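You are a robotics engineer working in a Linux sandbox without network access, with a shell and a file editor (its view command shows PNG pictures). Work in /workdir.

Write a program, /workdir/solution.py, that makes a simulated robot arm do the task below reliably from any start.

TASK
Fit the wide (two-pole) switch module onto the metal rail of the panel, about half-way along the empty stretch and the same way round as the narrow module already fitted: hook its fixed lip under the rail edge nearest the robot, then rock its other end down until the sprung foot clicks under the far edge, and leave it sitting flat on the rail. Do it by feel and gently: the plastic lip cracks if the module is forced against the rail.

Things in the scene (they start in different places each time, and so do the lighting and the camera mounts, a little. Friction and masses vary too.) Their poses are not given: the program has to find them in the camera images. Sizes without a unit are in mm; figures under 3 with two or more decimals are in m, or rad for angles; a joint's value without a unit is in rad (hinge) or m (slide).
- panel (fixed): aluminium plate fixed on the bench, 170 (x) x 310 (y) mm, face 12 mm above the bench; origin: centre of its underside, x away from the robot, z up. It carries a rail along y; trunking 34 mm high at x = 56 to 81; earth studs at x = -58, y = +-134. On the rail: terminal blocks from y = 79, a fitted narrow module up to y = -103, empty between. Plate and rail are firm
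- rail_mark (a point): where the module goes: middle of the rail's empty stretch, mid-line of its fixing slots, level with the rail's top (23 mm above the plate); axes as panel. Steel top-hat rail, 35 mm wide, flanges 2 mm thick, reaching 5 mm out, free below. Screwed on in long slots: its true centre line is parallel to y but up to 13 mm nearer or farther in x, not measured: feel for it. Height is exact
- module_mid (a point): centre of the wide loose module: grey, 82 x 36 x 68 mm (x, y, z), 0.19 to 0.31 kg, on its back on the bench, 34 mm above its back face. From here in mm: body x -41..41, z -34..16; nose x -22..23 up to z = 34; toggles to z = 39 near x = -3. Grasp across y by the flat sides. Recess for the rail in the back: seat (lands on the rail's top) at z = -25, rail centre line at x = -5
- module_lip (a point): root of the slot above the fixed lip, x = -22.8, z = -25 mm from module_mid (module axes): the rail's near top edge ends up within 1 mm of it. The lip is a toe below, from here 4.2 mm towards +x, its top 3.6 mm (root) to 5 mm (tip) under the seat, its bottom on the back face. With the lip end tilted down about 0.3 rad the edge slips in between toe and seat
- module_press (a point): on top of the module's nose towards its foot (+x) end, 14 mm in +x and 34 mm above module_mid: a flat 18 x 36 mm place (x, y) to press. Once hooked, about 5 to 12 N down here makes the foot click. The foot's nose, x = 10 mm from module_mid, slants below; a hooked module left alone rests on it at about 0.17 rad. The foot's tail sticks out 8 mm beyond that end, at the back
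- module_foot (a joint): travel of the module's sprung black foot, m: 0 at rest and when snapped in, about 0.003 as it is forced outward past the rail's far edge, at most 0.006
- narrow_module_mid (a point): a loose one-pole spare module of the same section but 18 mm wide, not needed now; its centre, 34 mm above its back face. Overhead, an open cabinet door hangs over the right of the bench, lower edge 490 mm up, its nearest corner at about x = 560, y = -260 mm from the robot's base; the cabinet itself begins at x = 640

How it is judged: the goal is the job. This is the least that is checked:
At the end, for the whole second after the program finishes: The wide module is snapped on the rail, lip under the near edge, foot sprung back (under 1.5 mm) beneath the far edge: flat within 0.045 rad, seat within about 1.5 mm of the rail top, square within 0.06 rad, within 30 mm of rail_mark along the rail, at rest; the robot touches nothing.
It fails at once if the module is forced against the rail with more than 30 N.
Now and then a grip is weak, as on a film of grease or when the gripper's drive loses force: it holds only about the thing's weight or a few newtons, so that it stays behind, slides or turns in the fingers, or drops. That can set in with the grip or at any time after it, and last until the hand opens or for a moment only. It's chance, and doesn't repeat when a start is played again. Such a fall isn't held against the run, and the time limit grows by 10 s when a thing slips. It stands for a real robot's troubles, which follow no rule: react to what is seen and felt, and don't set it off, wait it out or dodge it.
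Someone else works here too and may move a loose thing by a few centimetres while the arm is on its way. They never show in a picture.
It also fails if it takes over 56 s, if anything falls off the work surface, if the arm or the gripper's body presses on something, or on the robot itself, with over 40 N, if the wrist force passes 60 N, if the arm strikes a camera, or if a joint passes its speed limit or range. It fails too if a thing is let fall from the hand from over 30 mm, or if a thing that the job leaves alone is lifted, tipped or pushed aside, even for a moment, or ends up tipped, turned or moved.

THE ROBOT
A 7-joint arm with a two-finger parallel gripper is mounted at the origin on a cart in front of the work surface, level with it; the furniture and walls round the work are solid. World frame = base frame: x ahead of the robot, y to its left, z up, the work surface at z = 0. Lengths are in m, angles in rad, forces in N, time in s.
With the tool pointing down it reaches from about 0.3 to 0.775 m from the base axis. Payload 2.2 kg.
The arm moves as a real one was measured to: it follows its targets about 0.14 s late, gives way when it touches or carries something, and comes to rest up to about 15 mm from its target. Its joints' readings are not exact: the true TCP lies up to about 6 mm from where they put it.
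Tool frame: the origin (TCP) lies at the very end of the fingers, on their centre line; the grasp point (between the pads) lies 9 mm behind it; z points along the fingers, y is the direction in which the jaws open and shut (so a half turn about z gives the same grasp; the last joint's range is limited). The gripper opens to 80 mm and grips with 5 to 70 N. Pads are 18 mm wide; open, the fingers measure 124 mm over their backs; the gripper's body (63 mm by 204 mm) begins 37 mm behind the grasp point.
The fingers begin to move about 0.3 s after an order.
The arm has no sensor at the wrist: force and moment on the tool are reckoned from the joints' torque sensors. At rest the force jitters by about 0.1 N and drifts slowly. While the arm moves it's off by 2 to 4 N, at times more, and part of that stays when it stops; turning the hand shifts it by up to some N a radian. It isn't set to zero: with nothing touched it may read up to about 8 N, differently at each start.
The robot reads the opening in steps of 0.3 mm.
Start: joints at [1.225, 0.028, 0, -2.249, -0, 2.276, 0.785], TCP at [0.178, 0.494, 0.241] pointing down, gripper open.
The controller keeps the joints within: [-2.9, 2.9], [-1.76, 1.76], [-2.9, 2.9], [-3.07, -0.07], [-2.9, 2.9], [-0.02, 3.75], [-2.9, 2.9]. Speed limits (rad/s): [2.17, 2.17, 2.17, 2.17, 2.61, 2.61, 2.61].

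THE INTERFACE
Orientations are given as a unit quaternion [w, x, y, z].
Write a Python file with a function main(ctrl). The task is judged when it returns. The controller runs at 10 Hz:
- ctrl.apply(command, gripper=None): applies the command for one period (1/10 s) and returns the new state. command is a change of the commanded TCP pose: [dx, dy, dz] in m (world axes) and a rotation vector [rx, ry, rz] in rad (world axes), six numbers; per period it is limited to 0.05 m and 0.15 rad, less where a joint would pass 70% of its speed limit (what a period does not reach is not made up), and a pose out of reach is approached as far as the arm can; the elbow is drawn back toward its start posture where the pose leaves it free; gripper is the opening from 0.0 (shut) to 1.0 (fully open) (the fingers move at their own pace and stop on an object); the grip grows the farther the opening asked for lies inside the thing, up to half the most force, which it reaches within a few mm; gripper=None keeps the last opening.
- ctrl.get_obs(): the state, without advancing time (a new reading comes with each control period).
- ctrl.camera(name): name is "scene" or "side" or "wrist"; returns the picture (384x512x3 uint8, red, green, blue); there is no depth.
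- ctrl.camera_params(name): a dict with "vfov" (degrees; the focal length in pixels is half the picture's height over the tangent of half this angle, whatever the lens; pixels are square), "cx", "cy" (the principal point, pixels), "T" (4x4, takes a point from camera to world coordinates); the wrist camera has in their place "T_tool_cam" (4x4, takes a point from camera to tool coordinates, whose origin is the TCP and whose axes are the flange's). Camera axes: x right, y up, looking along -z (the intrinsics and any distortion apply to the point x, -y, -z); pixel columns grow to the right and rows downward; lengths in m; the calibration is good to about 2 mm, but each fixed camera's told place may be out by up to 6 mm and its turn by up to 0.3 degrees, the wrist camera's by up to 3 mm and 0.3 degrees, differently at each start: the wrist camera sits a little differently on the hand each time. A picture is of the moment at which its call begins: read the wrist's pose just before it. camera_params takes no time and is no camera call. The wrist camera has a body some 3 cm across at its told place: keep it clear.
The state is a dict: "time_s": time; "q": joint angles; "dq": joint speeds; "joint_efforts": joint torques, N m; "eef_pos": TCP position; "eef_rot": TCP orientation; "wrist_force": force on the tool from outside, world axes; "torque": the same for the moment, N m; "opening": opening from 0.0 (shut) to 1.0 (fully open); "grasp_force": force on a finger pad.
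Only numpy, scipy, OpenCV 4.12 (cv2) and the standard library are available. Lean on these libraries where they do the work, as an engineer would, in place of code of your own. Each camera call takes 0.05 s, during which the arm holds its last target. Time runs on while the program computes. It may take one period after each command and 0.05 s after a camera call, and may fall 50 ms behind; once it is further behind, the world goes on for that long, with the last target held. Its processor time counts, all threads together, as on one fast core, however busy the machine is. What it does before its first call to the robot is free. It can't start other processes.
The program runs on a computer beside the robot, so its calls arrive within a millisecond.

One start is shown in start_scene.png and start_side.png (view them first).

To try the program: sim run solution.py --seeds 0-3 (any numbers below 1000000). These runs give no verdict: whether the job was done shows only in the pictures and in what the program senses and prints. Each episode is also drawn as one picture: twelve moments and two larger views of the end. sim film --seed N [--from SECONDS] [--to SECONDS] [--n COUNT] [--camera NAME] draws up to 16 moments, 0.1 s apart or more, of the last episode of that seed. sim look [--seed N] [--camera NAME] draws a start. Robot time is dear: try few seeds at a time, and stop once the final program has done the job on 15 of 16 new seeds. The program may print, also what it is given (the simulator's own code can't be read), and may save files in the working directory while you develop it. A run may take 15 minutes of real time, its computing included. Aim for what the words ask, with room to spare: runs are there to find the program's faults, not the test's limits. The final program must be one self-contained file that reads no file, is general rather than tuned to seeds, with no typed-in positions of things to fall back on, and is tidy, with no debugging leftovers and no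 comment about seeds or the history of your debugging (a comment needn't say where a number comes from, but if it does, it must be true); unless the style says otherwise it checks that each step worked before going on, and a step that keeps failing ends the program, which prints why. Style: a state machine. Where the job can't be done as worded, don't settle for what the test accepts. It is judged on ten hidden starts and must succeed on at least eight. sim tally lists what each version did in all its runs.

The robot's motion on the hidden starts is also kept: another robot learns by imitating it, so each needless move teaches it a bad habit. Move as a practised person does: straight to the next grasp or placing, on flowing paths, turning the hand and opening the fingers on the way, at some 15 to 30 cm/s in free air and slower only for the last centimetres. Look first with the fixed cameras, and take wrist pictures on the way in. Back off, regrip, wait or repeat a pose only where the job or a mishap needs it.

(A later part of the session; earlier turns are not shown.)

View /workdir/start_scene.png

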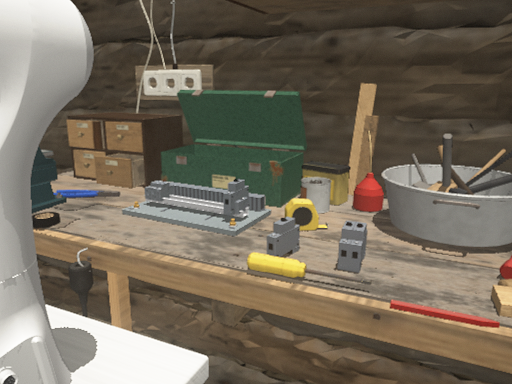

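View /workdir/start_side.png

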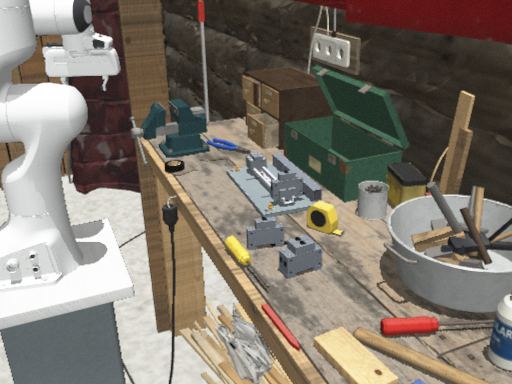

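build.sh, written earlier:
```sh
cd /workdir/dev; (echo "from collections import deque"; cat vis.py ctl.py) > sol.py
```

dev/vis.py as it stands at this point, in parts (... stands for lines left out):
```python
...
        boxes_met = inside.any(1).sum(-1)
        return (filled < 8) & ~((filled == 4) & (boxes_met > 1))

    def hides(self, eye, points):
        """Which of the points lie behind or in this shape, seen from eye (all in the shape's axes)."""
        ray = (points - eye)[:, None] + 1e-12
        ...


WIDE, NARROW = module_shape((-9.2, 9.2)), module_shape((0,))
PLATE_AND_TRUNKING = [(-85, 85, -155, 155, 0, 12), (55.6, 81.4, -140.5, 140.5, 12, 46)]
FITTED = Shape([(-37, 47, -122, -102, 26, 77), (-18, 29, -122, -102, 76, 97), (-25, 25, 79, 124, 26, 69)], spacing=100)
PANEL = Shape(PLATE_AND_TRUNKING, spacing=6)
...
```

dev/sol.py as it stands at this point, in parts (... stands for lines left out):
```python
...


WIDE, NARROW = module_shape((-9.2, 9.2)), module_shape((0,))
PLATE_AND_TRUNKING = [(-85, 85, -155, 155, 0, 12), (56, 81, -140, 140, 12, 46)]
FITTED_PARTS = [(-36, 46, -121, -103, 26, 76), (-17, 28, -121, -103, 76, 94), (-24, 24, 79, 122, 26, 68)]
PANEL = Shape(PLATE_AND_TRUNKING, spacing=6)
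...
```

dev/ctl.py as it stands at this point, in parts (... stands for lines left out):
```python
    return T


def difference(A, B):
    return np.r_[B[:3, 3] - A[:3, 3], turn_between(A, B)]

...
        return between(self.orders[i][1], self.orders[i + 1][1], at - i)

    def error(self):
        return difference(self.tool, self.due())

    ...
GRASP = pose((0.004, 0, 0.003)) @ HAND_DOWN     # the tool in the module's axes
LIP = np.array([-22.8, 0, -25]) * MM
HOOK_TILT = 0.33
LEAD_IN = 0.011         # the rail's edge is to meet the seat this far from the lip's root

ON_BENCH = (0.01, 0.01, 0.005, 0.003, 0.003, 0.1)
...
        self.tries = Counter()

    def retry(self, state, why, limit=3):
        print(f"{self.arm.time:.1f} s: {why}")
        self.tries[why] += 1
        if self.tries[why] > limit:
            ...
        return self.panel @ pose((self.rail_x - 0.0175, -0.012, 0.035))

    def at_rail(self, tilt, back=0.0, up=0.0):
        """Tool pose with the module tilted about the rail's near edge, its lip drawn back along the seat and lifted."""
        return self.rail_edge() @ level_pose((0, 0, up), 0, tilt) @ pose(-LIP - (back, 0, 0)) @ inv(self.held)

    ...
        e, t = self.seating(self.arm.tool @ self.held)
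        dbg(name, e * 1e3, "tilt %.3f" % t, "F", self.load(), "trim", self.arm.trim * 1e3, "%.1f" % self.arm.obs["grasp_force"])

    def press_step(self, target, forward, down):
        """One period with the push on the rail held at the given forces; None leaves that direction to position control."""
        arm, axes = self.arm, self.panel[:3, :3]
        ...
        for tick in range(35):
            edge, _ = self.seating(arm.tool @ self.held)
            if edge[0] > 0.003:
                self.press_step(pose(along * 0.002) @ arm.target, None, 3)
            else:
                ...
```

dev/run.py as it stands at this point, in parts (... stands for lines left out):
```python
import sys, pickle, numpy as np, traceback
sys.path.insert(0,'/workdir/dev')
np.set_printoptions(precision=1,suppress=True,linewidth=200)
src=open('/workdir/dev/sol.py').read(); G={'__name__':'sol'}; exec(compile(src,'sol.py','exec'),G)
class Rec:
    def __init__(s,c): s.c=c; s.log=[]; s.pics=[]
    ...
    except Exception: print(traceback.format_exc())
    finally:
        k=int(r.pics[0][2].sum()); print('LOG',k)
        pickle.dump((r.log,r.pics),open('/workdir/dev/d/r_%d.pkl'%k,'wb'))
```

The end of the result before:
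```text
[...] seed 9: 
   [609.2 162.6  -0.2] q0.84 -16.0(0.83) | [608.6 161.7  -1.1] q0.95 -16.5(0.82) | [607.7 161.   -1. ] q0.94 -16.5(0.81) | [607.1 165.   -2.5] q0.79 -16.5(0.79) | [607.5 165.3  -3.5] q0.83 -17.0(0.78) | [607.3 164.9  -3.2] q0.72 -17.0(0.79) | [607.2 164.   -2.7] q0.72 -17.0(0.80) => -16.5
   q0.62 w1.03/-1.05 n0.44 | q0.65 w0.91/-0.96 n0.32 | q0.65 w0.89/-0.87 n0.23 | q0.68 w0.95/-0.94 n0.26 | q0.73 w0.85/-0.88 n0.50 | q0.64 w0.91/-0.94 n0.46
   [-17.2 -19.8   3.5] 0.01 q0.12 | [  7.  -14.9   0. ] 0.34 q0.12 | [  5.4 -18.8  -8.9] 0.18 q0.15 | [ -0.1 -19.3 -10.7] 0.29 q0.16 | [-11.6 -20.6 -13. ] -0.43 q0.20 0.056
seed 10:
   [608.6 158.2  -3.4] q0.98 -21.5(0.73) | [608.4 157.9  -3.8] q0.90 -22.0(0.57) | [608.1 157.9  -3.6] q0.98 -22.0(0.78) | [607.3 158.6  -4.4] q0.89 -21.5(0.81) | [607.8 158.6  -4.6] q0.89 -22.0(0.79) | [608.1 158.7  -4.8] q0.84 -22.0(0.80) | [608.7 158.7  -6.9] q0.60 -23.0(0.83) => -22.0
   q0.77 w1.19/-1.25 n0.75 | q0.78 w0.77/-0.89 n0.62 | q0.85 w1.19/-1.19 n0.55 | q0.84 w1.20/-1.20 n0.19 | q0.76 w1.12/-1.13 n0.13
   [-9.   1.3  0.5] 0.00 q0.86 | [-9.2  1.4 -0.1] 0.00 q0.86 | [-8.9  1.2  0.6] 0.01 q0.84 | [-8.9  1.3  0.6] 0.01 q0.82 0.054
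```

```bash
cd /workdir/dev; python3 - <<'E'
s=open('vis.py').read()
s=s.replace("(55.6, 81.4, -140.5, 140.5, 12, 46)","(56, 81, -140, 140, 12, 46)")
s=s.replace('''    def hides(self''','''    def depth_in(self, points):
        """How far each point lies inside the shape; negative outside."""
        return np.minimum(points[:, None] - self.low, self.high - points[:, None]).min(-1).max(-1)

    def hides(self''')
open('vis.py','w').write(s)
E
cat > ctl.py <<'E'


# ---------------------------------------------------------------- arm

DT = 0.1
LAG = np.array([0.24, 0.24, 0.28, 0.25, 0.25, 0.25])    # s from an order until the tool is there, along and about x, y, z
STIFFNESS = 1000.0      # N/m, roughly, with which the arm gives way
FULL_OPENING = 0.08
MID_YAW = 0.785         # the hand's yaw, from the arm's own direction, with the last joint in mid range


def difference(A, B):
    return np.r_[B[:3, 3] - A[:3, 3], turn_between(A, B)]


def offset(T, change):
    moved = pose(rotvec=change[3:]) @ T
    moved[:3, 3] = T[:3, 3] + change[:3]
    return moved


def raised(T, height):
    return pose((0, 0, height)) @ T


def wrist_turn(tool):
    """About how far the last joint is from mid range with the tool so."""
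    return wrap(heading(tool) - np.arctan2(tool[1, 3], tool[0, 3]) - MID_YAW)


def leg_between(A, B):
    """Shift, tilt and yaw that take the tool from A to B, the yaw going the way round that the last joint allows."""
    yaw = wrist_turn(B) - wrist_turn(A) + np.arctan2(B[1, 3], B[0, 3]) - np.arctan2(A[1, 3], A[0, 3])
    return np.r_[B[:3, 3] - A[:3, 3], turn_between(A, pose(rotvec=(0, 0, -yaw)) @ B), yaw]


def along_leg(A, leg):
    return offset(offset(A, leg[:6]), np.array([0, 0, 0, 0, 0, leg[6]]))


class Arm:
    """Follows target poses, with feedback that makes up for the joints' friction and sag."""

    def __init__(self, ctrl):
        self.ctrl = ctrl
        self.read(ctrl.get_obs())
        self.command = self.tool.copy()
        self.orders = deque([(self.time - DT, self.tool)], maxlen=6)
        self.trim = np.zeros(6)
        self.opening = FULL_OPENING
        self.period = DT
        self.speed = 0.0
        self.lead = deque([self.tool] * 4, maxlen=4)

    def read(self, obs):
        self.time = obs["time_s"]
        self.tool = pose(obs["eef_pos"], Rotation.from_quat(obs["eef_rot"], scalar_first=True).as_rotvec())
        self.force = np.array(obs["wrist_force"])
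        self.gap = obs["opening"] * FULL_OPENING
        self.grip_force = obs["grasp_force"]

    @property
    def target(self):
        return self.orders[-1][1]

    def error(self):
        """From the tool to where, given the arm's lag, it should be by now."""
        times = [time for time, _ in self.orders]
        errors = np.array([difference(self.tool, T) for _, T in self.orders])
        return np.array([np.interp(self.time - lag, times, errors[:, i]) for i, lag in enumerate(LAG)])

    def send(self, target, error):
        limit = np.repeat((0.04, 0.1), 3)
        self.trim = np.clip(self.trim + 0.25 * error, -limit, limit)
        change = difference(self.command, offset(target, self.trim + 0.35 * error))
        change /= max(1, np.linalg.norm(change[:3]) / 0.048, np.linalg.norm(change[3:]) / 0.14)
        self.command = offset(self.command, change)
        self.read(self.ctrl.apply(change, self.opening / FULL_OPENING))
        self.orders.append((self.time - DT, target))
        self.period = DT

    def step(self, target, error=None):
        """One period straight towards target. The caller may put its own error in place of the position error."""
        self.send(target, self.error() if error is None else error)
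        self.speed = 0.0
        self.lead.extend([target] * 4)

    def follow(self, lead):
        """One period behind a leading pose, averaged over the last few so that corners and stops are rounded."""
        self.lead.append(lead)
        self.send(offset(lead, np.mean([difference(lead, T) for T in self.lead], 0)), self.error())

    def wait(self, seconds):
        self.speed = 0.0
        for _ in range(round(seconds / DT)):
            self.follow(self.lead[-1])

    def travel(self, route, speed=0.27):
        """Steps through the poses that route() gives, asked anew each period. Yields the length of way left."""
        start, index, share = self.lead[-1], 0, 0.0
        while True:
            poses = [start] + route()
            legs = [leg_between(A, B) for A, B in zip(poses, poses[1:])]
            lengths = [max(np.linalg.norm(leg[:3]), 0.28 * np.linalg.norm(leg[3:]), 1e-6) for leg in legs]
            left = max(sum(lengths[index:]) - share * lengths[index], 0)
            self.speed = min(speed, self.speed + 0.1, np.sqrt(0.02 ** 2 + 0.45 * left))
            way = share * lengths[index] + self.speed * self.period
            while way > lengths[index] and index < len(legs) - 1:
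                way -= lengths[index]
                index += 1
            share = min(way / lengths[index], 1.0)
            self.follow(along_leg(poses[index], share * legs[index]))
            if left < 1e-6 and np.linalg.norm(self.target[:3, 3] - poses[-1][:3, 3]) < 2 * MM:
                return
            yield left

    def go(self, *poses, speed=0.27):
        for _ in self.travel(lambda: list(poses), speed):
            pass

    def look(self, name="wrist"):
        params = self.ctrl.camera_params(name)
        self.read(self.ctrl.get_obs())
        image = self.ctrl.camera(name)
        self.period = DT + 0.05
        return View(image, params, self.tool @ params["T_tool_cam"] if name == "wrist" else np.array(params["T"]))


# ---------------------------------------------------------------- the job

HAND_DOWN = pose(rotvec=(np.pi, 0, 0))
HALF_TURN = pose(rotvec=(0, 0, np.pi))
GRASP = pose((0.003, 0, 0.003)) @ HAND_DOWN     # the tool in the module's axes, camera on the foot's side
LIP = np.array([-22.8, 0, -25]) * MM
MODULE_WIDTH = 0.036
RAIL_HALF_WIDTH = 0.0175
MARK_Y = -0.012         # middle of the rail's empty stretch, on the panel
HOOK_TILT = 0.33
LEAD_IN = 0.011         # the rail's edge is to meet the seat this far from the lip's root
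BUMP = 12.0             # N that end a move through free air

# Expected errors of a pose before an edge fit: along x, y, z and about them.
UPRIGHT = (0.01, 0.01, 0.005, 0.003, 0.003, 0.1)
IN_HAND = (0.005, 0.004, 0.005, 0.02, 0.1, 0.02)
ANYHOW = (0.01, 0.01, 0.01, 0.2, 0.2, 0.2)
SEEN = 0.55             # share of a shape's points that must lie on edges


class Failure(Exception):
    pass


class Job:
    """The state machine: each state is a method that returns the next one, or None when the job is done."""

    def __init__(self, ctrl):
        self.arm = Arm(ctrl)
        self.tries = Counter()
        self.panel = self.module = self.spare = None
        self.rail_votes = np.zeros(len(RAIL_XS))
        self.rail_nudge = 0.0       # correction of the rail's place from feeling it
        self.via = []               # poses to pass on the way to the module
        self.grasp_on = GRASP
        self.held = self.first_held = None
        self.in_sight = False
        self.foot = None
        self.rest_force = self.arm.force

    def retry(self, state, why, limit=3):
        print(f"{self.arm.time:.1f} s: {why}")
        self.tries[why] += 1
        if self.tries[why] > limit:
            raise Failure(why)
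        return state

    # ------------------------------------------------------------ where things are

    def rail_found(self):
        return self.rail_votes.max() > 0.6

    def rail(self):
        """The panel's axes moved across to the rail's centre line."""
        x = RAIL_XS[self.rail_votes.argmax()] if self.rail_votes.any() else 0.0
        return self.panel @ pose((x + self.rail_nudge, 0, 0))

    def rail_edge(self):
        return self.rail() @ pose((-RAIL_HALF_WIDTH, MARK_Y, RAIL_TOP))

    def at_rail(self, tilt, back, up):
        """Tool pose with the module tilted about the rail's near edge, its lip drawn back along the seat and lifted."""
        return self.rail_edge() @ level_pose((0, 0, up), 0, tilt) @ pose(-LIP - (back, 0, 0)) @ inv(self.held)

    def seating(self, module):
        """Where the rail's near edge lies from the lip's root, in the module's axes; the module's tilt; its skew to the rail."""
        edge = move(inv(module), self.rail_edge()[:3, 3]) - LIP
        return edge, np.arcsin(module[2, 0]), np.linalg.norm(module[:3, 1] - self.panel[:3, 1])

    def on_near_edge(self, module):
        """Whether the seat rests on the rail's near edge with the lip in front of it or under it."""
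        edge, tilt, _ = self.seating(module)
        return -0.005 < edge[0] < 0.019 and abs(edge[1]) < 0.1 and abs(edge[2]) < 0.005 and -0.06 < tilt < 0.6

    def seated(self, module):
        edge, tilt, skew = self.seating(module)
        return (np.abs(edge) < (0.004, 0.028, 0.0045)).all() and abs(tilt) < 0.035 and skew < 0.05

    def obstacles(self):
        return [(PANEL, self.panel), (FITTED, self.rail())] + ([(NARROW, self.spare)] if self.spare is not None else [])

    def opening_for(self, tool):
        """As wide as is useful, but narrower if a finger would come close to a neighbour."""
        for play in (0.026, 0.02, 0.015):
            half = (MODULE_WIDTH + play) / 2
            backs = np.array([(x, side * (half + 0.012 + 0.28 * z), -z) for x, side, z in product((-0.01, 0.01), (-1, 1), np.arange(0, 0.04, 0.006))])
            if max(shape.depth_in(move(inv(at) @ tool, backs)).max() for shape, at in self.obstacles()) < -0.005:
                break
        return MODULE_WIDTH + play

    # ------------------------------------------------------------ looking

    def screens(self):
        return [(fingers(self.arm.gap), self.arm.tool), (FITTED, self.rail())]

    def see_panel(self, view, screens=()):
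        screens = [*self.screens(), *screens]
        radii = (6, 4, 2, 2) if self.rail_votes.any() else (30, 20, 14, 10, 6, 3, 2)
        T, quality = fit_edges(view, PANEL, self.panel, (0.01, 0.02, 0.005, 0.003, 0.003, 0.05), radii, screens)
        if quality > 0.8:
            self.panel = level_pose(T[:3, 3], heading(T))
            self.rail_votes += rail_evidence(view, T, screens)
        return quality

    def fit_standing(self, view, shape, places):
        """The best fit of a module upright on the bench at or near one of the places."""
        fits = [(places[0], 0.0)]
        for T in places:
            if view.shows(view.project(move(T, shape.corners))).all():
                _, T = match_silhouette([view], shape, [T @ level_pose((0, 0, 0), a) for a in np.arange(-0.75, 0.76, 0.15)], 0.06)
                fits.append(fit_edges(view, shape, T, UPRIGHT, (8, 5, 3, 2), self.screens()))
        return max(fits, key=lambda fit: fit[1])

    def see_module(self, view):
        """Follows the resting module; if it stands on the bench, also finds it when it has been moved or mistaken for the spare."""
        standing = self.module[2, 2] > 0.995 and self.module[2, 3] < 0.042
        T, quality = self.module, 0.0
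        if self.in_sight:
            T, quality = fit_edges(view, WIDE, T, UPRIGHT if standing else ANYHOW, (8, 5, 3, 2), self.screens())
        if standing and quality < SEEN + 0.05:
            places = [place for place in (self.module, self.spare) if place is not None]
            T, quality = max((T, quality), self.fit_standing(view, WIDE, places), key=lambda fit: fit[1])
            spare, spare_quality = self.fit_standing(view, NARROW, places)
            same_thing = np.linalg.norm(spare[:3, 3] - T[:3, 3]) < 0.025
            if spare_quality > (quality if same_thing else SEEN):
                if np.linalg.norm(spare[:3, 3] - self.module[:3, 3]) < 0.025:
                    self.module = places[-1]
                self.spare, quality = spare, 0.0 if same_thing else quality
        self.in_sight = quality > SEEN
        if self.in_sight:
            T = level_pose(T[:3, 3], heading(T)) if standing else T
            self.module = T @ HALF_TURN if standing and way_round(view, T) < -0.3 else T
        return quality

    def search_near(self, view, T, freedom):
        """Finds the module after it has slid or turned a little between the fingers."""
        fit = fit_edges(view, WIDE, T, freedom, (10, 6, 3, 2, 2), self.screens())
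        if fit[1] > SEEN + 0.1:
            return fit
        guesses = [raised(T, dz) @ pose(rotvec=(0, a, 0)) for a in np.arange(-0.45, 0.46, 0.15) for dz in (-0.024, -0.016, -0.008, 0, 0.008)]
        return max(fit, best_fit(view, match_edges(view, WIDE, guesses, 0.024), freedom, self.screens(), 6), key=lambda f: f[1])

    def see_held(self):
        view = self.arm.look()
        T, quality = self.search_near(view, self.arm.tool @ self.held, IN_HAND)
        self.in_sight = quality > SEEN
        if self.in_sight:
            self.held, self.foot = inv(self.arm.tool) @ T, foot_travel(view, T)
        self.module = self.arm.tool @ self.held
        return view

    # ------------------------------------------------------------ feeling

    def hand_empty(self):
        return self.arm.gap < MODULE_WIDTH - 0.006

    def slipped(self):
        slip = difference(np.eye(4), self.held @ inv(self.first_held))
        return not self.in_sight or self.arm.grip_force < 12 or np.linalg.norm(slip[:3]) > 0.005 or np.linalg.norm(slip[3:]) > 0.14

    def load(self):
        """Force on the hand from contact, in the panel's axes."""
        return (self.arm.force - self.rest_force) @ self.panel[:3, :3]

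    def bumped(self, limit):
        """Whether the force has jumped; while it has not, its slow drift is followed."""
        jump = np.linalg.norm(self.load())
        if jump < limit:
            self.rest_force = self.rest_force + (self.arm.force - self.rest_force) * 0.3 / (1 + (jump / 3) ** 2)
        return jump >= limit

    def press_step(self, target, forward, down):
        """One period with the push on the rail held at the given forces; forward None leaves that direction to the target."""
        axes, error, load = self.panel[:3, :3], self.arm.error(), self.load()
        local = error[:3] @ axes
        if forward is not None:
            local[0] = np.clip(1.5 * (forward + load[0]) / STIFFNESS, -0.012, 0.007)
        local[2] = np.clip(1.5 * (load[2] - down) / STIFFNESS, -0.007, 0.012)
        self.arm.step(target, np.r_[axes @ local, error[3:]])

    def open_hand(self, opening):
        """Takes the load off the module while the fingers get going, so that the arm does not spring when they let go."""
        self.arm.opening = opening
        for _ in range(10):
            if self.arm.grip_force > 1:
                self.press_step(self.arm.target, 0, 1)
            else:
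                self.arm.step(self.arm.target, np.zeros(6))
            if self.arm.gap > opening - 0.008:
                break
        self.arm.rebase()

    # ------------------------------------------------------------ states of the plain job

    def survey(self):
        """Find the panel and the two loose modules with the fixed cameras."""
        views = [self.arm.look("scene"), self.arm.look("side")]
        contrast, self.panel = find_panel(views)
        found = sorted(find_loose_modules(views, self.panel), key=lambda f: -max(f[1:]))
        if contrast < 0.25 or not found:
            return self.retry(self.survey, "the fixed cameras do not show the panel and a module", 1)
        found = found[:1] + [f for f in found if np.linalg.norm(f[0][:3, 3] - found[0][0][:3, 3]) > 0.05][:1]
        found.sort(key=lambda f: f[2] - f[1])
        self.module, self.spare = found[0][0], found[1][0] if len(found) > 1 else None
        self.via = [level_pose(move(self.panel, (-0.08, -0.02, 0.22)), heading(self.panel) + 0.2) @ HAND_DOWN]
        return self.approach

    def approach(self):
        """Swing over to the module and come down around it, taking wrist pictures of the panel and the module on the way."""
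        arm, via, self.via = self.arm, self.via, []
        missed = 0
        for tick, left in enumerate(arm.travel(lambda: via + [self.module @ self.grasp_on @ pose((0, 0, -0.11)), self.module @ self.grasp_on])):
            arm.opening = self.opening_for(self.module @ self.grasp_on)
            if left > 0.08:
                self.rest_force = arm.force
            elif self.bumped(BUMP):
                return self.retry(self.locate, "the hand met something on the way down")
            if tick % 2:
                continue
            if np.linalg.norm(arm.tool[:2, 3] - self.module[:2, 3]) < 0.16:
                before = self.module
                self.see_module(arm.look())
                missed = 0 if self.in_sight else missed + 1
                if left < 0.11 and missed > (left < 0.03):
                    return self.retry(self.locate, "the module is not where it was expected")
                change = difference(before, self.module)
                if left < 0.09 and (np.linalg.norm(change[:2]) > 0.01 or np.linalg.norm(change[3:]) > 0.2):
                    self.via = [arm.target @ pose((0, 0, -0.04))]
                    return self.retry(self.approach, "the module has been moved")
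            elif np.linalg.norm(arm.tool[:2, 3] - move(self.panel, (-0.08, -0.02, 0))[:2]) < 0.08:
                self.see_panel(arm.look())
        return self.grasp

    def grasp(self):
        """Close on the module's flat sides and see how it sits in the hand."""
        arm = self.arm
        self.rest_force, arm.opening = arm.force, 0.0
        for _ in range(11):
            arm.wait(DT)
            if arm.grip_force > 20:
                break
        self.held = inv(arm.tool) @ self.module
        self.held[1, 3] = 0
        self.see_held()
        self.first_held = self.held
        if abs(arm.gap - MODULE_WIDTH) > 0.004 or self.slipped():
            return self.retry(self.let_go, "the grip is not good", 4)
        edge, _, skew = self.seating(self.module)
        if self.on_near_edge(self.module):
            return self.hook if abs(edge[1]) < 0.02 and skew < 0.06 else self.unhook
        return self.carry

    def carry(self):
        """Lift the module over its neighbours and bring it, lip end tilted down, to just above the rail's near edge."""
        arm, start = self.arm, self.module
        from_mark = move(inv(self.rail_edge()), start[:3, 3])
        nearby = abs(from_mark[1]) < 0.06 and abs(from_mark[0]) < 0.08 and self.seating(start)[2] < 0.5 and self.rail_found()
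        lift = raised(arm.target, 0.035 if nearby else max(0.14 - start[2, 3], 0.02))
        aside = pose(self.panel[:3, 1] * np.clip(from_mark[1], -0.1, 0.1))

        def route():
            over = [self.at_rail(HOOK_TILT, LEAD_IN, 0.04)] if nearby else [aside @ self.at_rail(0.2, LEAD_IN, 0.1), self.at_rail(HOOK_TILT, LEAD_IN, 0.085)]
            return [lift, *over, self.at_rail(HOOK_TILT, LEAD_IN, 0.009)]

        for tick, left in enumerate(arm.travel(route)):
            if self.hand_empty():
                self.module = arm.tool @ self.held
                return self.retry(self.let_go, "the module has left the hand")
            if left > 0.03 and tick > 6:
                self.rest_force = arm.force
            elif self.bumped(BUMP if left > 0.03 else 6):
                if left < 0.03:
                    return self.touch
                return self.retry(self.let_go, "the module is caught on something")
            if tick % 2 or arm.grip_force < 12:
                view = self.see_held()
                if self.slipped() and np.linalg.norm(self.module[:2, 3] - start[:2, 3]) < 0.012:
                    self.resting_height = start[2, 3]
                    return self.retry(self.put_back, "the module slips as it is lifted")
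                if 0.015 < left < 0.16:
                    self.see_panel(view, [(WIDE, self.module)])
                if left < 0.05 and not self.rail_found():
                    return self.retry(self.carry, "the rail has not been seen", 1)
        return self.touch

    def touch(self):
        """Lower until the seat is felt to meet the rail's edge."""
        arm = self.arm
        touching = False
        for up in np.arange(0.007, -0.0111, -0.002):
            touching = self.bumped(2.5) and self.load()[2] > 2.2
            if touching or self.hand_empty():
                break
            arm.step(self.at_rail(HOOK_TILT, LEAD_IN, up))
        self.see_held()
        if self.slipped():
            return self.retry(self.let_go, "the module has slipped in the fingers", 4)
        if touching and self.on_near_edge(self.module):
            return self.hook
        too_high = self.seating(self.module)[0][2] < 0
        self.rail_nudge += -0.007 if too_high else 0.005
        return self.retry(self.carry, "the seat did not meet the rail's edge")

    def hook(self):
        """Slide forward with the seat pressed lightly on the edge until the edge is felt at the root of the lip."""
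        arm = self.arm
        along = self.module[:3, 0]
        recent = deque(maxlen=5)
        for tick in range(40):
            to_go = self.seating(arm.tool @ self.held)[0][0]
            push = -(arm.force - self.rest_force) @ along
            recent.append(to_go)
            if push > 4 and to_go < 0.003 or push > 6 and len(recent) == 5 and np.ptp(recent) < 0.4 * MM:
                break
            if to_go > 0.003 and push < 6:
                self.press_step(pose(along * 0.002) @ arm.target, None, 3)
            else:
                self.press_step(arm.target, 8, 3)
            if tick % 3 == 2:
                self.see_held()
                if self.slipped():
                    return self.retry(self.let_go, "the module has slipped in the fingers", 4)
            if to_go < -0.008:
                break
        if not (push > 4 and -0.005 < to_go < 0.005):
            self.rail_nudge += np.clip(0.0015 - to_go, -0.006, 0.006)
            return self.retry(self.unhook, "the lip did not go under the edge")
        return self.rock

    def rock(self):
        """Turn about the lip, keeping it pushed home, and press the foot end down until the foot has sprung in."""
        arm = self.arm
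        base, turned, level_for = arm.target, 0.0, 0
        pivot = self.panel.copy()
        pivot[:3, 3] = move(base @ self.held, LIP)
        for tick in range(45):
            aim = self.seating(arm.target @ self.held)[1]
            turned += np.clip(aim + 0.005, 0, 0.025 if aim > 0.06 else 0.013)
            level_for += aim < 0.003
            down = 4 if aim > 0.24 else min(8 + 0.6 * level_for, 14)
            self.press_step(pivot @ level_pose((0, 0, 0), 0, -turned) @ inv(pivot) @ base, 4 if aim > 0.12 else 2, down)
            if tick % 3 == 2 or aim < 0.02:
                self.see_held()
                if self.slipped():
                    return self.retry(self.let_go, "the module has slipped in the fingers", 4)
                if self.seating(self.module)[1] < 0.02 and (abs(self.foot) < 0.8 * MM or level_for > 10):
                    break
        return self.release

    def release(self):
        self.open_hand(MODULE_WIDTH + 0.02)
        return self.inspect

    def inspect(self):
        """Rise clear and check on the way that the module sits flat on the rail with its foot sprung back."""
        arm = self.arm
        clear, feet = arm.target @ pose((0, 0, -0.06)), []
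        for tick, _ in enumerate(arm.travel(lambda: [clear])):
            if tick % 2:
                view = arm.look()
                T, quality = self.search_near(view, self.module, ANYHOW)
                if quality > SEEN:
                    self.module = T
                    feet.append(abs(foot_travel(view, T)))
        if feet and min(feet) < 1.2 * MM and self.seated(self.module):
            print(f"{arm.time:.1f} s: the module is on the rail")
            return None
        return self.retry(self.plan_grasp if feet else self.locate, "the module has not snapped on", 2)

    # ------------------------------------------------------------ states for mishaps

    def unhook(self):
        """Draw the lip out from under the edge, so that the module can be lifted."""
        back = pose(-self.module[:3, 0] * LEAD_IN) @ self.arm.target
        for _ in self.arm.travel(lambda: [back], 0.03):
            if np.linalg.norm(self.load()) > BUMP + 4:
                return self.retry(self.release, "the module does not come off the rail", 1)
        self.see_held()
        return self.carry

    def put_back(self):
        """Lower the module to where it was lifted from."""
        arm = self.arm
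        arm.lead.extend([arm.target] * 4)
        arm.speed = 0.0
        down = raised(arm.tool, min(self.resting_height - self.module[2, 3], 0))
        for _ in arm.travel(lambda: [down], 0.15):
            if self.hand_empty() or self.load()[2] > 5:
                break
        self.see_held()
        return self.let_go

    def let_go(self):
        """Open the hand, let the module settle and, if it is still between the fingers, take it afresh."""
        arm = self.arm
        if self.hand_empty():
            arm.opening = MODULE_WIDTH + 0.026
            arm.wait(0.5)
            return self.locate
        self.open_hand(MODULE_WIDTH + 0.016)
        arm.wait(0.2)
        self.module, quality = self.search_near(arm.look(), self.module, ANYHOW)
        if quality < SEEN:
            return self.locate
        if self.seated(self.module):
            return self.inspect
        self.in_sight, self.grasp_on = True, GRASP
        way = inv(arm.tool) @ self.module @ GRASP
        if abs(way[1, 3]) > 0.007 or way[1, 1] < 0.98:
            return self.plan_grasp
        arm.go(self.module @ GRASP, speed=0.1)
        return self.grasp

    def locate(self):
        """Rise, and search the wrist picture for the module in every position that it can rest in."""
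        arm = self.arm
        up = arm.target @ pose((0, 0, -0.05))
        over = level_pose((*self.module[:2, 3], 0.19), 0.0, 0.2) @ HAND_DOWN
        arm.go(*([up] if arm.target[2, 3] < 0.13 else []), over)
        arm.wait(0.2)
        view = arm.look()
        T, quality = search_fallen(view, self.module[:3, 3], self.panel, self.screens(), self.obstacles())
        if quality < SEEN:
            return self.retry(self.locate, "the module cannot be found", 0)
        self.module, self.in_sight = T, True
        return self.plan_grasp

    def plan_grasp(self):
        arm = self.arm
        if self.module[2, 2] < 0.8 or abs(wrist_turn(self.module @ GRASP)) > 2.7:
            raise Failure("the module lies so that it cannot be taken")
        self.grasp_on = GRASP
        self.via = [arm.target @ pose((0, 0, -0.05))] if arm.target[2, 3] < self.module[2, 3] + 0.05 else []
        return self.approach


def main(ctrl):
    job = Job(ctrl)
    state = job.survey
    try:
        while state is not None:
            state = state()
    except Failure as why:
        print(f"Gave up: {why}")
E
python3 - <<'E'
s=open('ctl.py').read()
s=s.replace('''    def follow(self''','''    def rebase(self):
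        """Takes the tool's present pose as the target, without changing the command."""
        self.trim = difference(self.tool, self.command)
        self.orders = deque([(self.time - DT, self.tool)], maxlen=6)
        self.speed = 0.0
        self.lead.extend([self.tool] * 4)

    def follow(self''')
open('ctl.py','w').write(s)
E
cat >> vis.py <<'E'


def search_fallen(view, near, panel, screens, obstacles):
    return np.eye(4), 0.0
E
cat > run.py <<'E'
import sys, pickle, numpy as np, traceback, os, json
np.set_printoptions(precision=1,suppress=True,linewidth=200)
src=open('/workdir/dev/sol.py').read(); G={'__name__':'sol'}; exec(compile(src,'sol.py','exec'),G)
CFG=json.load(open('/workdir/dev/cfg.json'))
J=G['Job']; S={'state':None,'t0':0,'fired':None}
def dbg(*a): print('%.1f'%S['job'].arm.time,*a)
def wrap(name,after=None,state=False):
    f=getattr(J,name)
    def g(self,*a,**k):
        S['job']=self
        if state: dbg(name.upper()); S['state']=name; S['t0']=self.arm.time
        r=f(self,*a,**k)
        if after: after(self,r)
        return r
    setattr(J,name,g)
D=G['difference']; inv=G['inv']
def seat(j,M):
    e,t,s=j.seating(M); return '%s tilt %.3f skew %.3f'%(e*1e3,t,s)
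for n in 'survey approach carry touch hook rock release unhook put_back let_go plan_grasp turn_over'.split():
    if hasattr(J,n): wrap(n,state=True)
wrap('locate',lambda j,r:dbg('located',j.module[:3,3]*1e3,j.module[2,:3]*100,'%.2f'%G['heading'](j.module)),True)
wrap('grasp',lambda j,r:dbg('grasp',D(inv(j.grasp_on),j.held)*1e3),True)
wrap('inspect',lambda j,r:dbg('FINAL',seat(j,j.module)),True)
wrap('see_panel',lambda j,q:dbg('panel q%.2f'%q,j.rail_edge()[:3,3]*1e3))
wrap('see_module',lambda j,q:dbg('module q%.2f'%q,j.module[:3,3]*1e3,'%.2f'%G['heading'](j.module),'err',D(j.arm.tool,j.module@j.grasp_on)*1e3,'open %.0f'%(j.arm.opening*1e3)))
wrap('see_held',lambda j,r:dbg('held',j.in_sight,D(np.eye(4),j.held@inv(j.first_held))*1e3 if j.first_held is not None else '','grip %.1f foot %.1f'%(j.arm.grip_force,(j.foot or 0)*1e3)))
wrap('press_step',lambda j,r:dbg('  press',seat(j,j.arm.tool@j.held),'F',j.load()))
class Rec:
    def __init__(s,c): s.c=c; s.log=[]; s.pics=[]; s.armed=True
    def apply(s,c,g=None):
        f=CFG.get('fault')
        if f and S['state']:
            t=S['job'].arm.time
            if S['fired'] is None and S['state']==f[0] and t-S['t0']>=f[1]: S['fired']=t; dbg('FAULT')
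            if S['fired'] is not None and s.armed:
                if g>0.3 or t-S['fired']>=f[3]: s.armed=False
                else: g=f[2]
        o=s.c.apply(c,g); s.log.append((o,np.array(c),g,S['state'])); return o
    def get_obs(s): return s.c.get_obs()
    def camera_params(s,n): return s.c.camera_params(n)
    def camera(s,n):
        o=s.c.get_obs(); im=s.c.camera(n); s.pics.append((n,o,im,s.c.camera_params(n))); return im
def main(ctrl):
    r=Rec(ctrl)
    try: G['main'](r)
    except Exception: print(traceback.format_exc())
    finally:
        k=int(r.pics[0][2].sum())*100+CFG.get('tag',0); print('LOG',k); j=S['job']
        pickle.dump((r.log,r.pics),open('/workdir/dev/d/r_%d.pkl'%k,'wb'))
        pickle.dump((j.module,j.panel,j.rail(),j.spare),open('/workdir/dev/d/j_%d.pkl'%k,'wb'))
E
echo '{}' > cfg.json; sh build.sh; cd ..; sim run dev/run.py --seeds 3,6,9 > dev/o.txt; cut -c1-150 dev/o.txt
```

```text
seed 3: ran (14.53 s, 0.33 s of it while the program computed)
  peaks (forces smoothed over 0.04 s; joint_speed as a share of its limit): {'wrist_N': 9.45, 'joint_speed': 0.41}; upsets: ['module was moved 25 mm a
  printed:
    0.0 SURVEY
    0.1 APPROACH
    2.2 panel q0.90 [526.2 146.3  34.3]
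    2.5 panel q0.95 [525.8 146.1  33.5]
    2.7 panel q0.95 [525.3 145.8  33.5]
    3.4 module q0.74 [ 441.8 -237.4   29.8] 0.01 err [ -23.4 -130.6 -146.5   -9.6    2.6 -124.3] open 62
    3.6 module q0.70 [ 441.5 -236.5   30. ] 0.01 err [ -13.   -79.7 -137.3  -17.    13.4  -93.9] open 62
    3.9 module q0.71 [ 441.1 -235.4   30. ] 0.01 err [  -3.9  -26.9 -115.3   -9.9    8.6  -40.4] open 62
    4.1 module q0.81 [ 440.8 -234.6   30.4] 0.01 err [  1.8   2.2 -80.   -1.7   1.3  -1. ] open 62
    4.4 module q0.82 [ 440.8 -234.6   31.5] 0.01 err [ -0.3  -1.9 -36.5   1.1  -5.1  -1. ] open 62
    4.6 GRASP
    5.3 held True  grip 34.9 foot 0.0
    5.3 grasp [ -2.8   0.6  -1.5  -8.8 -12.   -0.6]
    5.3 CARRY
    5.6 held True [ 0.  -0.  -0.  -0.6  0.8  0.3] grip 34.9 foot 0.0
    5.8 held True [-0.1 -0.   0.1 -0.2  0.6  0.1] grip 34.9 foot 0.0
    6.1 held True [-0.   0.   0.1 -0.9  0.9 -1. ] grip 34.9 foot 0.0
    6.3 held True [ 0.  -0.  -0.  -1.9 -0.3 -0.5] grip 34.9 foot 0.0
    6.6 held True [ 0.1 -0.1  0.1  0.5  4.7  2.2] grip 34.9 foot 0.2
    6.8 held True [ 0.2 -0.2 -0.   2.1  4.9  4.3] grip 34.9 foot 0.0
    7.1 held True [ 0.1 -0.  -0.1 -3.   1.   1.2] grip 34.9 foot 0.2
    7.3 held True [ 0.   0.1  0.2 -1.1  6.  -3.5] grip 34.9 foot 0.2
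    7.3 panel q0.95 [523.9 146.3  33.4]
    7.6 held True [ 0.   0.1  0.  -0.6  0.7 -1.6] grip 34.9 foot 0.0
    7.6 panel q0.95 [524.2 146.3  33.5]
    7.8 held True [-0.   0.1 -0.1 -1.5 -2.4 -1. ] grip 34.9 foot 0.0
    7.8 panel q0.94 [524.6 146.4  33. ]
    8.1 held True [ 0.   0.1 -0.1 -0.5 -1.7 -0. ] grip 34.9 foot 0.0
    8.3 TOUCH
    9.0 held True [ -0.1   0.1  -0.1  -1.  -10.9  -0.8] grip 34.9 foot 0.2
    9.0 HOOK
    9.2   press [10.2 -0.4 -0.8] tilt 0.324 skew 0.009 F [-2.4 -0.5  4.8]
    9.3   press [ 9.6 -0.5 -0.9] tilt 0.325 skew 0.011 F [-1.5  0.   1.8]
    9.4   press [ 8.1 -0.2 -1.1] tilt 0.327 skew 0.009 F [-1.   0.3  0.2]
    9.4 held True [ 0.   0.1 -0.1 -0.8 -4.1 -0.2] grip 34.9 foot 0.0
    9.5   press [ 5.6  0.  -0.8] tilt 0.337 skew 0.006 F [-2.   0.1  2.8]
    9.6   press [ 4.  -0.  -0.8] tilt 0.338 skew 0.005 F [-2.3 -0.2  3.4]
    9.7   press [ 2.4 -0.5 -0.8] tilt 0.337 skew 0.003 F [-1.3 -0.5  2.6]
    9.7 held True [ 0.   0.  -0.1 -0.7 -4.9  0.2] grip 34.9 foot 0.0
    9.9   press [ 1.3 -0.8 -0.6] tilt 0.329 skew 0.004 F [-5.  -1.1  5.1]
    10.0   press [ 1.1 -0.9 -0.5] tilt 0.325 skew 0.004 F [-7.  -1.   7.1]
    10.0 ROCK
    10.1   press [ 1.1 -0.9 -0.3] tilt 0.321 skew 0.003 F [-7.  -1.   9.9]
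    10.2   press [ 1.2 -0.9 -0.5] tilt 0.309 skew 0.003 F [-4.5 -1.1  6.9]
    10.3   press [ 1.2 -0.9 -0.5] tilt 0.290 skew 0.003 F [-4.5 -1.5  5.7]
    10.3 held True [-0.   0.  -0.  -1.1 -8.8 -0.6] grip 34.9 foot 0.0
    10.4   press [ 1.1 -0.9 -0.4] tilt 0.255 skew 0.004 F [-6.  -0.3  5.2]
    10.5   press [ 1.3 -0.9 -0.6] tilt 0.234 skew 0.003 F [-3.2  0.6  2.3]
    10.6   press [ 1.4 -0.3 -0.9] tilt 0.211 skew 0.003 F [-1.2  0.1  0.1]
    10.6 held True [ 0.1 -0.  -0.1  0.7 -1.3  2. ] grip 34.9 foot 0.0
    10.8   press [ 0.7  0.5 -0.4] tilt 0.189 skew 0.003 F [-2.9 -0.1  2.9]
    10.9   press [ 0.8  0.5 -0.5] tilt 0.168 skew 0.003 F [-3.1 -0.4  4.6]
    11.0   press [ 0.7  0.6 -0.4] tilt 0.143 skew 0.004 F [-3.2  0.3  4.2]
    11.0 held True [ 0.   0.2 -0.1 -0.9 -7.3 -2.6] grip 34.9 foot 1.0
    11.2   press [ 0.8  0.9 -0.5] tilt 0.100 skew 0.006 F [-3.2 -0.9  5.6]
    11.3   press [ 0.9  0.9 -0.6] tilt 0.087 skew 0.005 F [-0.7 -0.2  2.5]
    11.4   press [ 0.6  1.  -0.4] tilt 0.065 skew 0.005 F [-4.  -0.3  6.2]
    11.4 held True [ -0.    0.1  -0.2  -4.4 -13.5  -2.4] grip 34.9 foot -5.0
    11.6   press [ 0.7  1.  -0.5] tilt 0.032 skew 0.008 F [-4.7 -0.5  7.2]
    11.7   press [ 0.9  1.1 -0.5] tilt 0.023 skew 0.008 F [-2.2 -0.4  5.1]
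    11.7 held True [ -0.    0.1  -0.2  -1.9 -13.2  -1.5] grip 34.9 foot 0.2
    11.8   press [ 0.8  0.9 -0.5] tilt 0.012 skew 0.005 F [-3.8 -0.9  7.1]
    11.8 held True [ -0.    0.1  -0.1  -2.  -12.9  -1.9] grip 34.9 foot 0.0
    11.8 RELEASE
    12.0   press [ 0.9  0.9 -0.5] tilt 0.001 skew 0.005 F [-2.3 -0.5  4.5]
    12.1   press [ 1.   0.9 -0.7] tilt -0.001 skew 0.004 F [-1.3 -0.6  3. ]
    12.2   press [ 1.   0.9 -0.6] tilt -0.001 skew 0.003 F [-1.1 -0.7  2.8]
    12.3   press [ 0.6  0.7 -0.4] tilt -0.001 skew 0.002 F [-0.  -0.   1.7]
    12.4 INSPECT
    13.2 s: the module is on the rail
    13.2 FINAL [ 1.1  0.9 -0.2] tilt -0.008 skew 0.003
    LOG 6742345900
seed 6: ran (14.43 s, 0.23 s of it while the program computed)
  peaks (forces smoothed over 0.04 s; joint_speed as a share of its limit): {'wrist_N': 9.98, 'joint_speed': 0.41}
  printed:
    0.0 SURVEY
    0.1 APPROACH
    2.2 panel q0.99 [566.8 158.5  35.5]
    2.5 panel q0.99 [566.4 158.   35.3]
    2.7 panel q0.98 [565.6 157.9  34.9]
    3.4 module q0.81 [ 433.9 -243.5   31.5] 0.21 err [ -34.2 -166.  -144.1   -9.4   -2.3  -29.7] open 62
    3.6 module q0.79 [ 433.5 -242.5   31.7] 0.21 err [ -20.5 -112.4 -138.4   -9.1    6.1  -44. ] open 62
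    3.9 module q0.82 [ 433.1 -241.5   31.3] 0.21 err [  -2.6  -48.7 -122.6  -17.5   15.   -20. ] open 62
    4.1 module q0.90 [ 433.  -240.3   32.4] 0.21 err [  6.3  -2.3 -90.5  -6.9   8.6   3.4] open 62
    4.4 module q0.82 [ 432.7 -240.3   33. ] 0.21 err [ -0.1  -0.6 -46.3   2.   -4.   -2.4] open 62
    4.6 module q0.81 [ 432.6 -240.3   33.4] 0.21 err [ -0.7  -2.7 -11.4   4.  -11.4  -3.3] open 62
    4.8 GRASP
    5.5 held True  grip 34.9 foot 0.2
    5.5 grasp [ -2.9   1.3   0.1  -6.6 -16.9   4.9]
    5.5 CARRY
    5.7 held True [ 0.1  0.  -0.   0.9  4.  -1.8] grip 34.9 foot 0.0
    6.0 held True [ 0.   0.  -0.   0.2  0.8 -1.8] grip 34.9 foot 0.0
    6.2 held True [ 0.1  0.1 -0.1 -1.   0.5 -2.9] grip 34.9 foot 0.0
    6.5 held True [ 0.1  0.1 -0.1 -2.1 -1.9 -4.3] grip 34.9 foot 0.2
    6.7 held True [ 0.   0.1 -0.  -2.2 -1.1 -4.7] grip 34.9 foot 0.0
    7.0 held True [ 0.1  0.1 -0.2 -1.8 -1.2 -4.4] grip 34.9 foot 0.0
    7.2 held True [ 0.   0.2 -0.  -4.2  0.6 -5.7] grip 34.9 foot 0.2
    7.5 held True [ 0.   0.1 -0.1 -1.  -2.4 -3.6] grip 34.9 foot 0.2
    7.5 panel q0.97 [564.1 158.2  35. ]
    7.7 held True [ 0.1  0.1 -0.2 -0.1 -4.4 -0.8] grip 34.9 foot 0.2
    7.7 panel q0.96 [564.4 158.1  34.6]
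    8.0 held True [ 0.1  0.2 -0.2 -2.2 -3.1 -3.9] grip 34.9 foot 0.2
    8.0 panel q0.98 [564.6 158.1  34.5]
    8.2 held True [ 0.1  0.2 -0.2 -0.3 -4.1 -1.8] grip 34.9 foot 0.2
    8.5 TOUCH
    9.2 held True [ 0.1  0.2 -0.2 -1.2 -4.2 -2.6] grip 34.9 foot 0.2
    9.2 HOOK
    9.3   press [9.3 0.8 0.1] tilt 0.335 skew 0.006 F [-3.4 -2.8  4.9]
    9.4   press [9.2 0.6 0. ] tilt 0.335 skew 0.002 F [-2.8 -2.8  3.7]
    9.5   press [ 8.3  0.4 -0.2] tilt 0.336 skew 0.004 F [-0.4 -2.2  0.3]
    9.5 held True [ 0.   0.2 -0.2 -1.5 -4.4 -3.4] grip 34.9 foot 0.0
    9.7   press [ 6.  -0.  -0.1] tilt 0.338 skew 0.009 F [-1.5 -1.7  2.4]
    9.8   press [ 4.4 -0.3 -0.1] tilt 0.340 skew 0.011 F [-1.6 -1.7  1.8]
    9.9   press [ 2.4 -0.6 -0.1] tilt 0.341 skew 0.008 F [-2.2 -1.4  2. ]
    9.9 held True [ 0.   0.2 -0.2 -0.9 -6.7 -2.7] grip 34.9 foot 0.0
    10.0   press [ 1.7 -0.8 -0.1] tilt 0.333 skew 0.005 F [-4.6 -0.6  2.8]
    10.1   press [ 1.6 -0.9 -0. ] tilt 0.328 skew 0.005 F [-6.  -0.5  3.9]
    10.1 ROCK
    10.2   press [ 1.5 -0.8  0.1] tilt 0.323 skew 0.005 F [-5.6 -1.2  6.3]
    10.3   press [ 1.4 -0.9  0.3] tilt 0.311 skew 0.004 F [-7.3 -1.8  9.1]
    10.4   press [ 1.3 -0.9  0.1] tilt 0.292 skew 0.004 F [-6.3 -1.6  6.8]
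    10.4 held True [ -0.    0.2  -0.2  -0.9 -12.7  -3. ] grip 34.9 foot 0.0
    10.6   press [ 1.6 -1.  -0.3] tilt 0.257 skew 0.004 F [-2.8 -0.1  1.9]
    10.7   press [ 1.7 -0.5 -0.4] tilt 0.236 skew 0.003 F [-2.2 -0.2 -0.2]
    10.8   press [ 1.3 -0.1 -0.1] tilt 0.211 skew 0.003 F [-5.1 -0.4  3.7]
    10.8 held True [ 0.   0.2 -0.2 -1.8 -8.4 -3.6] grip 34.9 foot 0.0
    10.9   press [1.  0.  0.1] tilt 0.182 skew 0.004 F [-4.8 -1.1  3.9]
    11.0   press [1.1 0.  0. ] tilt 0.164 skew 0.004 F [-4.2 -1.   4.3]
    11.1   press [1. 0. 0.] tilt 0.142 skew 0.004 F [-3.5 -1.3  4.1]
    11.1 held True [ 0.2  0.2  0.  -0.7  7.5 -3.1] grip 34.9 foot 0.0
    11.3   press [0.2 0.  0.8] tilt 0.127 skew 0.004 F [-2.8 -1.1  5.9]
    11.4   press [0.2 0.  0.7] tilt 0.107 skew 0.003 F [-2.4 -0.8  5.1]
    11.5   press [-0.   0.1  0.9] tilt 0.083 skew 0.003 F [-2.2 -0.5  6.6]
    11.5 held True [  0.    0.2  -0.2  -0.8 -13.9  -2.7] grip 34.9 foot 2.0
    11.6   press [0.5 0.1 0. ] tilt 0.029 skew 0.004 F [-3.2 -1.2  5.8]
    11.7   press [0.5 0.1 0.1] tilt 0.015 skew 0.004 F [-2.6 -0.5  7. ]
    11.7 held True [  0.1   0.2  -0.2  -0.6 -10.4  -2.3] grip 34.9 foot 0.0
    11.7 RELEASE
    11.9   press [0.4 0.1 0.1] tilt 0.003 skew 0.003 F [-2.6 -1.   4.4]
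    12.0   press [0.5 0.1 0. ] tilt 0.001 skew 0.002 F [-1.5 -0.9  2.8]
    12.1   press [ 0.5  0.1 -0. ] tilt 0.001 skew 0.002 F [-1.5 -1.1  2.9]
    12.2   press [1.  0.1 1. ] tilt -0.001 skew 0.001 F [-0.5 -1.  -0.6]
    12.3 INSPECT
    13.1 s: the module is on the rail
    13.1 FINAL [ 0.3 -0.1  0.7] tilt -0.002 skew 0.003
    LOG 5907516900
seed 9: ran (14.51 s, 0.21 s of it while the program computed)
  peaks (forces smoothed over 0.04 s; joint_speed as a share of its limit): {'wrist_N': 6.98, 'joint_speed': 0.32}; upsets: ['module was moved 22 mm a
  printed:
    0.0 SURVEY
    0.1 APPROACH
    2.2 panel q0.93 [576.5 147.3  34.8]
    2.5 panel q0.96 [575.6 146.6  33.7]
    2.7 panel q1.00 [574.8 145.8  33.9]
    3.6 module q0.60 [ 432.2 -253.2   28.7] -0.27 err [ -18.9 -127.6 -143.4  -12.3    6.7 -132.6] open 62
    3.8 module q0.66 [ 443.  -270.7   29.4] -0.26 err [   7.6  -90.9 -133.2   -9.4   13.   -60.1] open 62
    4.1 module q0.67 [ 442.5 -269.5   28.6] -0.25 err [  15.5  -34.4 -108.7  -11.3   15.4    2.2] open 62
    4.3 module q0.69 [ 442.3 -267.6   30. ] -0.26 err [  6.7  -0.7 -65.3   4.   -0.4  -2.2] open 62
    4.6 module q0.77 [ 442.1 -267.3   31.3] -0.27 err [ -2.1   0.7 -17.7   6.6 -14.8 -11.6] open 62
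    4.7 GRASP
    5.4 held True  grip 34.9 foot 0.0
    5.4 grasp [ -4.1   1.5  -2.4 -14.3   4.9   9.7]
    5.4 CARRY
    5.7 held True [-0.   0.   0.1  0.3  1.3 -0.9] grip 34.9 foot 0.0
    5.9 held True [-0.   0.1  0.1  0.4  2.9 -2.1] grip 34.9 foot 0.0
    6.2 held True [ 0.1  0.1 -0.2  0.2  0.  -0.8] grip 34.9 foot 0.0
    6.4 held True [ 0.   0.1 -0.   0.3  2.1 -2.1] grip 34.9 foot 0.0
    6.7 held True [-0.   0.1  0.1  0.8  1.7 -2.3] grip 34.9 foot -0.2
    6.9 held True [ 0.   0.  -0.  -0.4  0.7 -2. ] grip 34.9 foot 0.0
    7.2 held True [ 0.   0.  -0.2 -0.  -2.  -1.4] grip 34.9 foot 2.8
    7.4 held True [-0.   0.1  0.1 -0.8  0.9 -3.5] grip 34.9 foot 0.0
    7.4 panel q0.90 [573.6 148.5  32.9]
    7.7 held True [-0.   0.1 -0.  -0.1 -1.3 -2.7] grip 34.9 foot 0.0
    7.7 panel q0.91 [573.8 148.3  32.5]
    7.9 held True [ 0.1  0.1 -0.4  1.4 -2.4 -1. ] grip 34.9 foot 0.0
    7.9 panel q0.97 [573.8 148.1  32.4]
    8.2 held True [ 0.4  0.1 -1.   3.4 -8.9 -0.4] grip 34.9 foot 0.0
    8.4 held True [  0.5   0.1  -1.3   3.2 -11.3  -0.3] grip 34.9 foot 0.0
    8.6 TOUCH
    9.3 held True [  0.4   0.2  -1.2   1.8 -18.   -3.1] grip 34.9 foot 0.2
    9.3 HOOK
    9.4   press [10.7  1.  -1.1] tilt 0.327 skew 0.007 F [-3.  -0.5  5.3]
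    9.5   press [ 9.2  0.8 -1.5] tilt 0.330 skew 0.007 F [ 0.3 -1.1  0.6]
    9.6   press [ 7.3  0.5 -1.2] tilt 0.332 skew 0.007 F [-2.  -1.2  3.1]
    9.6 held True [  0.3   0.2  -1.1   2.4 -12.4  -2.6] grip 34.9 foot 0.0
    9.8   press [ 4.7  0.1 -1. ] tilt 0.341 skew 0.006 F [-2.5 -0.9  3.1]
    9.9   press [ 3.3 -0.  -1. ] tilt 0.341 skew 0.006 F [-2.2 -0.9  3.2]
    10.0   press [ 1.9  0.2 -1. ] tilt 0.337 skew 0.006 F [-3.6  0.   2.9]
    10.0 held True [  0.3   0.2  -1.1   1.6 -17.1  -3.2] grip 34.9 foot 0.2
    10.1   press [ 2.   0.2 -1.1] tilt 0.324 skew 0.008 F [-4.9 -0.5  2.4]
    10.2   press [ 1.8  0.2 -0.9] tilt 0.319 skew 0.009 F [-6.3 -1.   3.8]
    10.2 ROCK
    10.3   press [ 1.9  0.2 -0.9] tilt 0.316 skew 0.010 F [-5.6 -1.5  4.7]
    10.4   press [ 2.   0.2 -1. ] tilt 0.306 skew 0.010 F [-4.2 -1.4  3.8]
    10.5   press [ 2.1  0.1 -1.2] tilt 0.288 skew 0.008 F [-3.2 -0.3  0.7]
    10.5 held True [  0.3   0.1  -1.    1.8 -13.8  -1.9] grip 34.9 foot 0.0
    10.7   press [ 1.7  0.  -0.7] tilt 0.262 skew 0.007 F [-4.5 -0.4  3.7]
    10.8   press [ 1.7  0.  -0.7] tilt 0.241 skew 0.006 F [-3.7 -0.5  5. ]
    10.9   press [ 1.6  0.1 -0.6] tilt 0.215 skew 0.006 F [-4.2 -0.3  5.6]
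    10.9 held True [  0.3   0.1  -1.    2.  -19.   -1.4] grip 34.9 foot 0.0
    11.0   press [ 1.5  0.1 -0.7] tilt 0.178 skew 0.006 F [-5.  -0.1  6.5]
    11.1   press [ 1.8  0.1 -0.8] tilt 0.159 skew 0.005 F [-3.6 -0.9  5.3]
    11.2   press [ 1.7  0.1 -0.8] tilt 0.136 skew 0.005 F [-4.5 -0.5  6.6]
    11.2 held True [ 0.3  0.1  0.1  2.7 10.6 -0.1] grip 34.9 foot 0.0
    11.4   press [ 0.9 -0.   1.3] tilt 0.134 skew 0.005 F [-4.7 -0.5  7.4]
    11.5   press [ 0.9 -0.   1.3] tilt 0.114 skew 0.004 F [-2.5 -0.4  6.4]
    11.6   press [0.9 0.1 1.3] tilt 0.091 skew 0.004 F [-2.4 -0.9  5.7]
    11.6 held True [  0.3  -0.   -0.8   2.6 -15.    2.7] grip 34.9 foot 2.0
    11.7   press [ 1.3 -0.  -0.1] tilt 0.035 skew 0.006 F [-3.7 -0.9  7.1]
    11.8   press [ 1.4 -0.  -0.1] tilt 0.021 skew 0.005 F [-3.7 -0.7  6.8]
    11.8 held True [  0.3  -0.   -0.9   3.3 -19.8   2.5] grip 34.9 foot 0.0
    11.8 RELEASE
    12.0   press [ 1.5 -0.  -0.5] tilt 0.001 skew 0.004 F [-3.4 -1.9  5.1]
    12.1   press [ 1.6 -0.1 -0.6] tilt -0.001 skew 0.003 F [-2.2 -2.1  3.4]
    12.2   press [ 1.6 -0.1 -0.5] tilt -0.001 skew 0.003 F [-2.1 -2.1  3.6]
    12.3   press [ 1.6 -0.1 -0.2] tilt -0.002 skew 0.003 F [-0.1 -1.7  1.6]
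    12.4 INSPECT
    13.2 s: the module is on the rail
    13.2 FINAL [ 1.2  0.4 -0.7] tilt 0.001 skew 0.003
    LOG 5245919700
seed 3 drawn, picture: /workdir/pics/film_29_3.png
seed 6 drawn, picture: /workdir/pics/film_29_6.png
seed 9 drawn, picture: /workdir/pics/film_29_9.png
3 run
```

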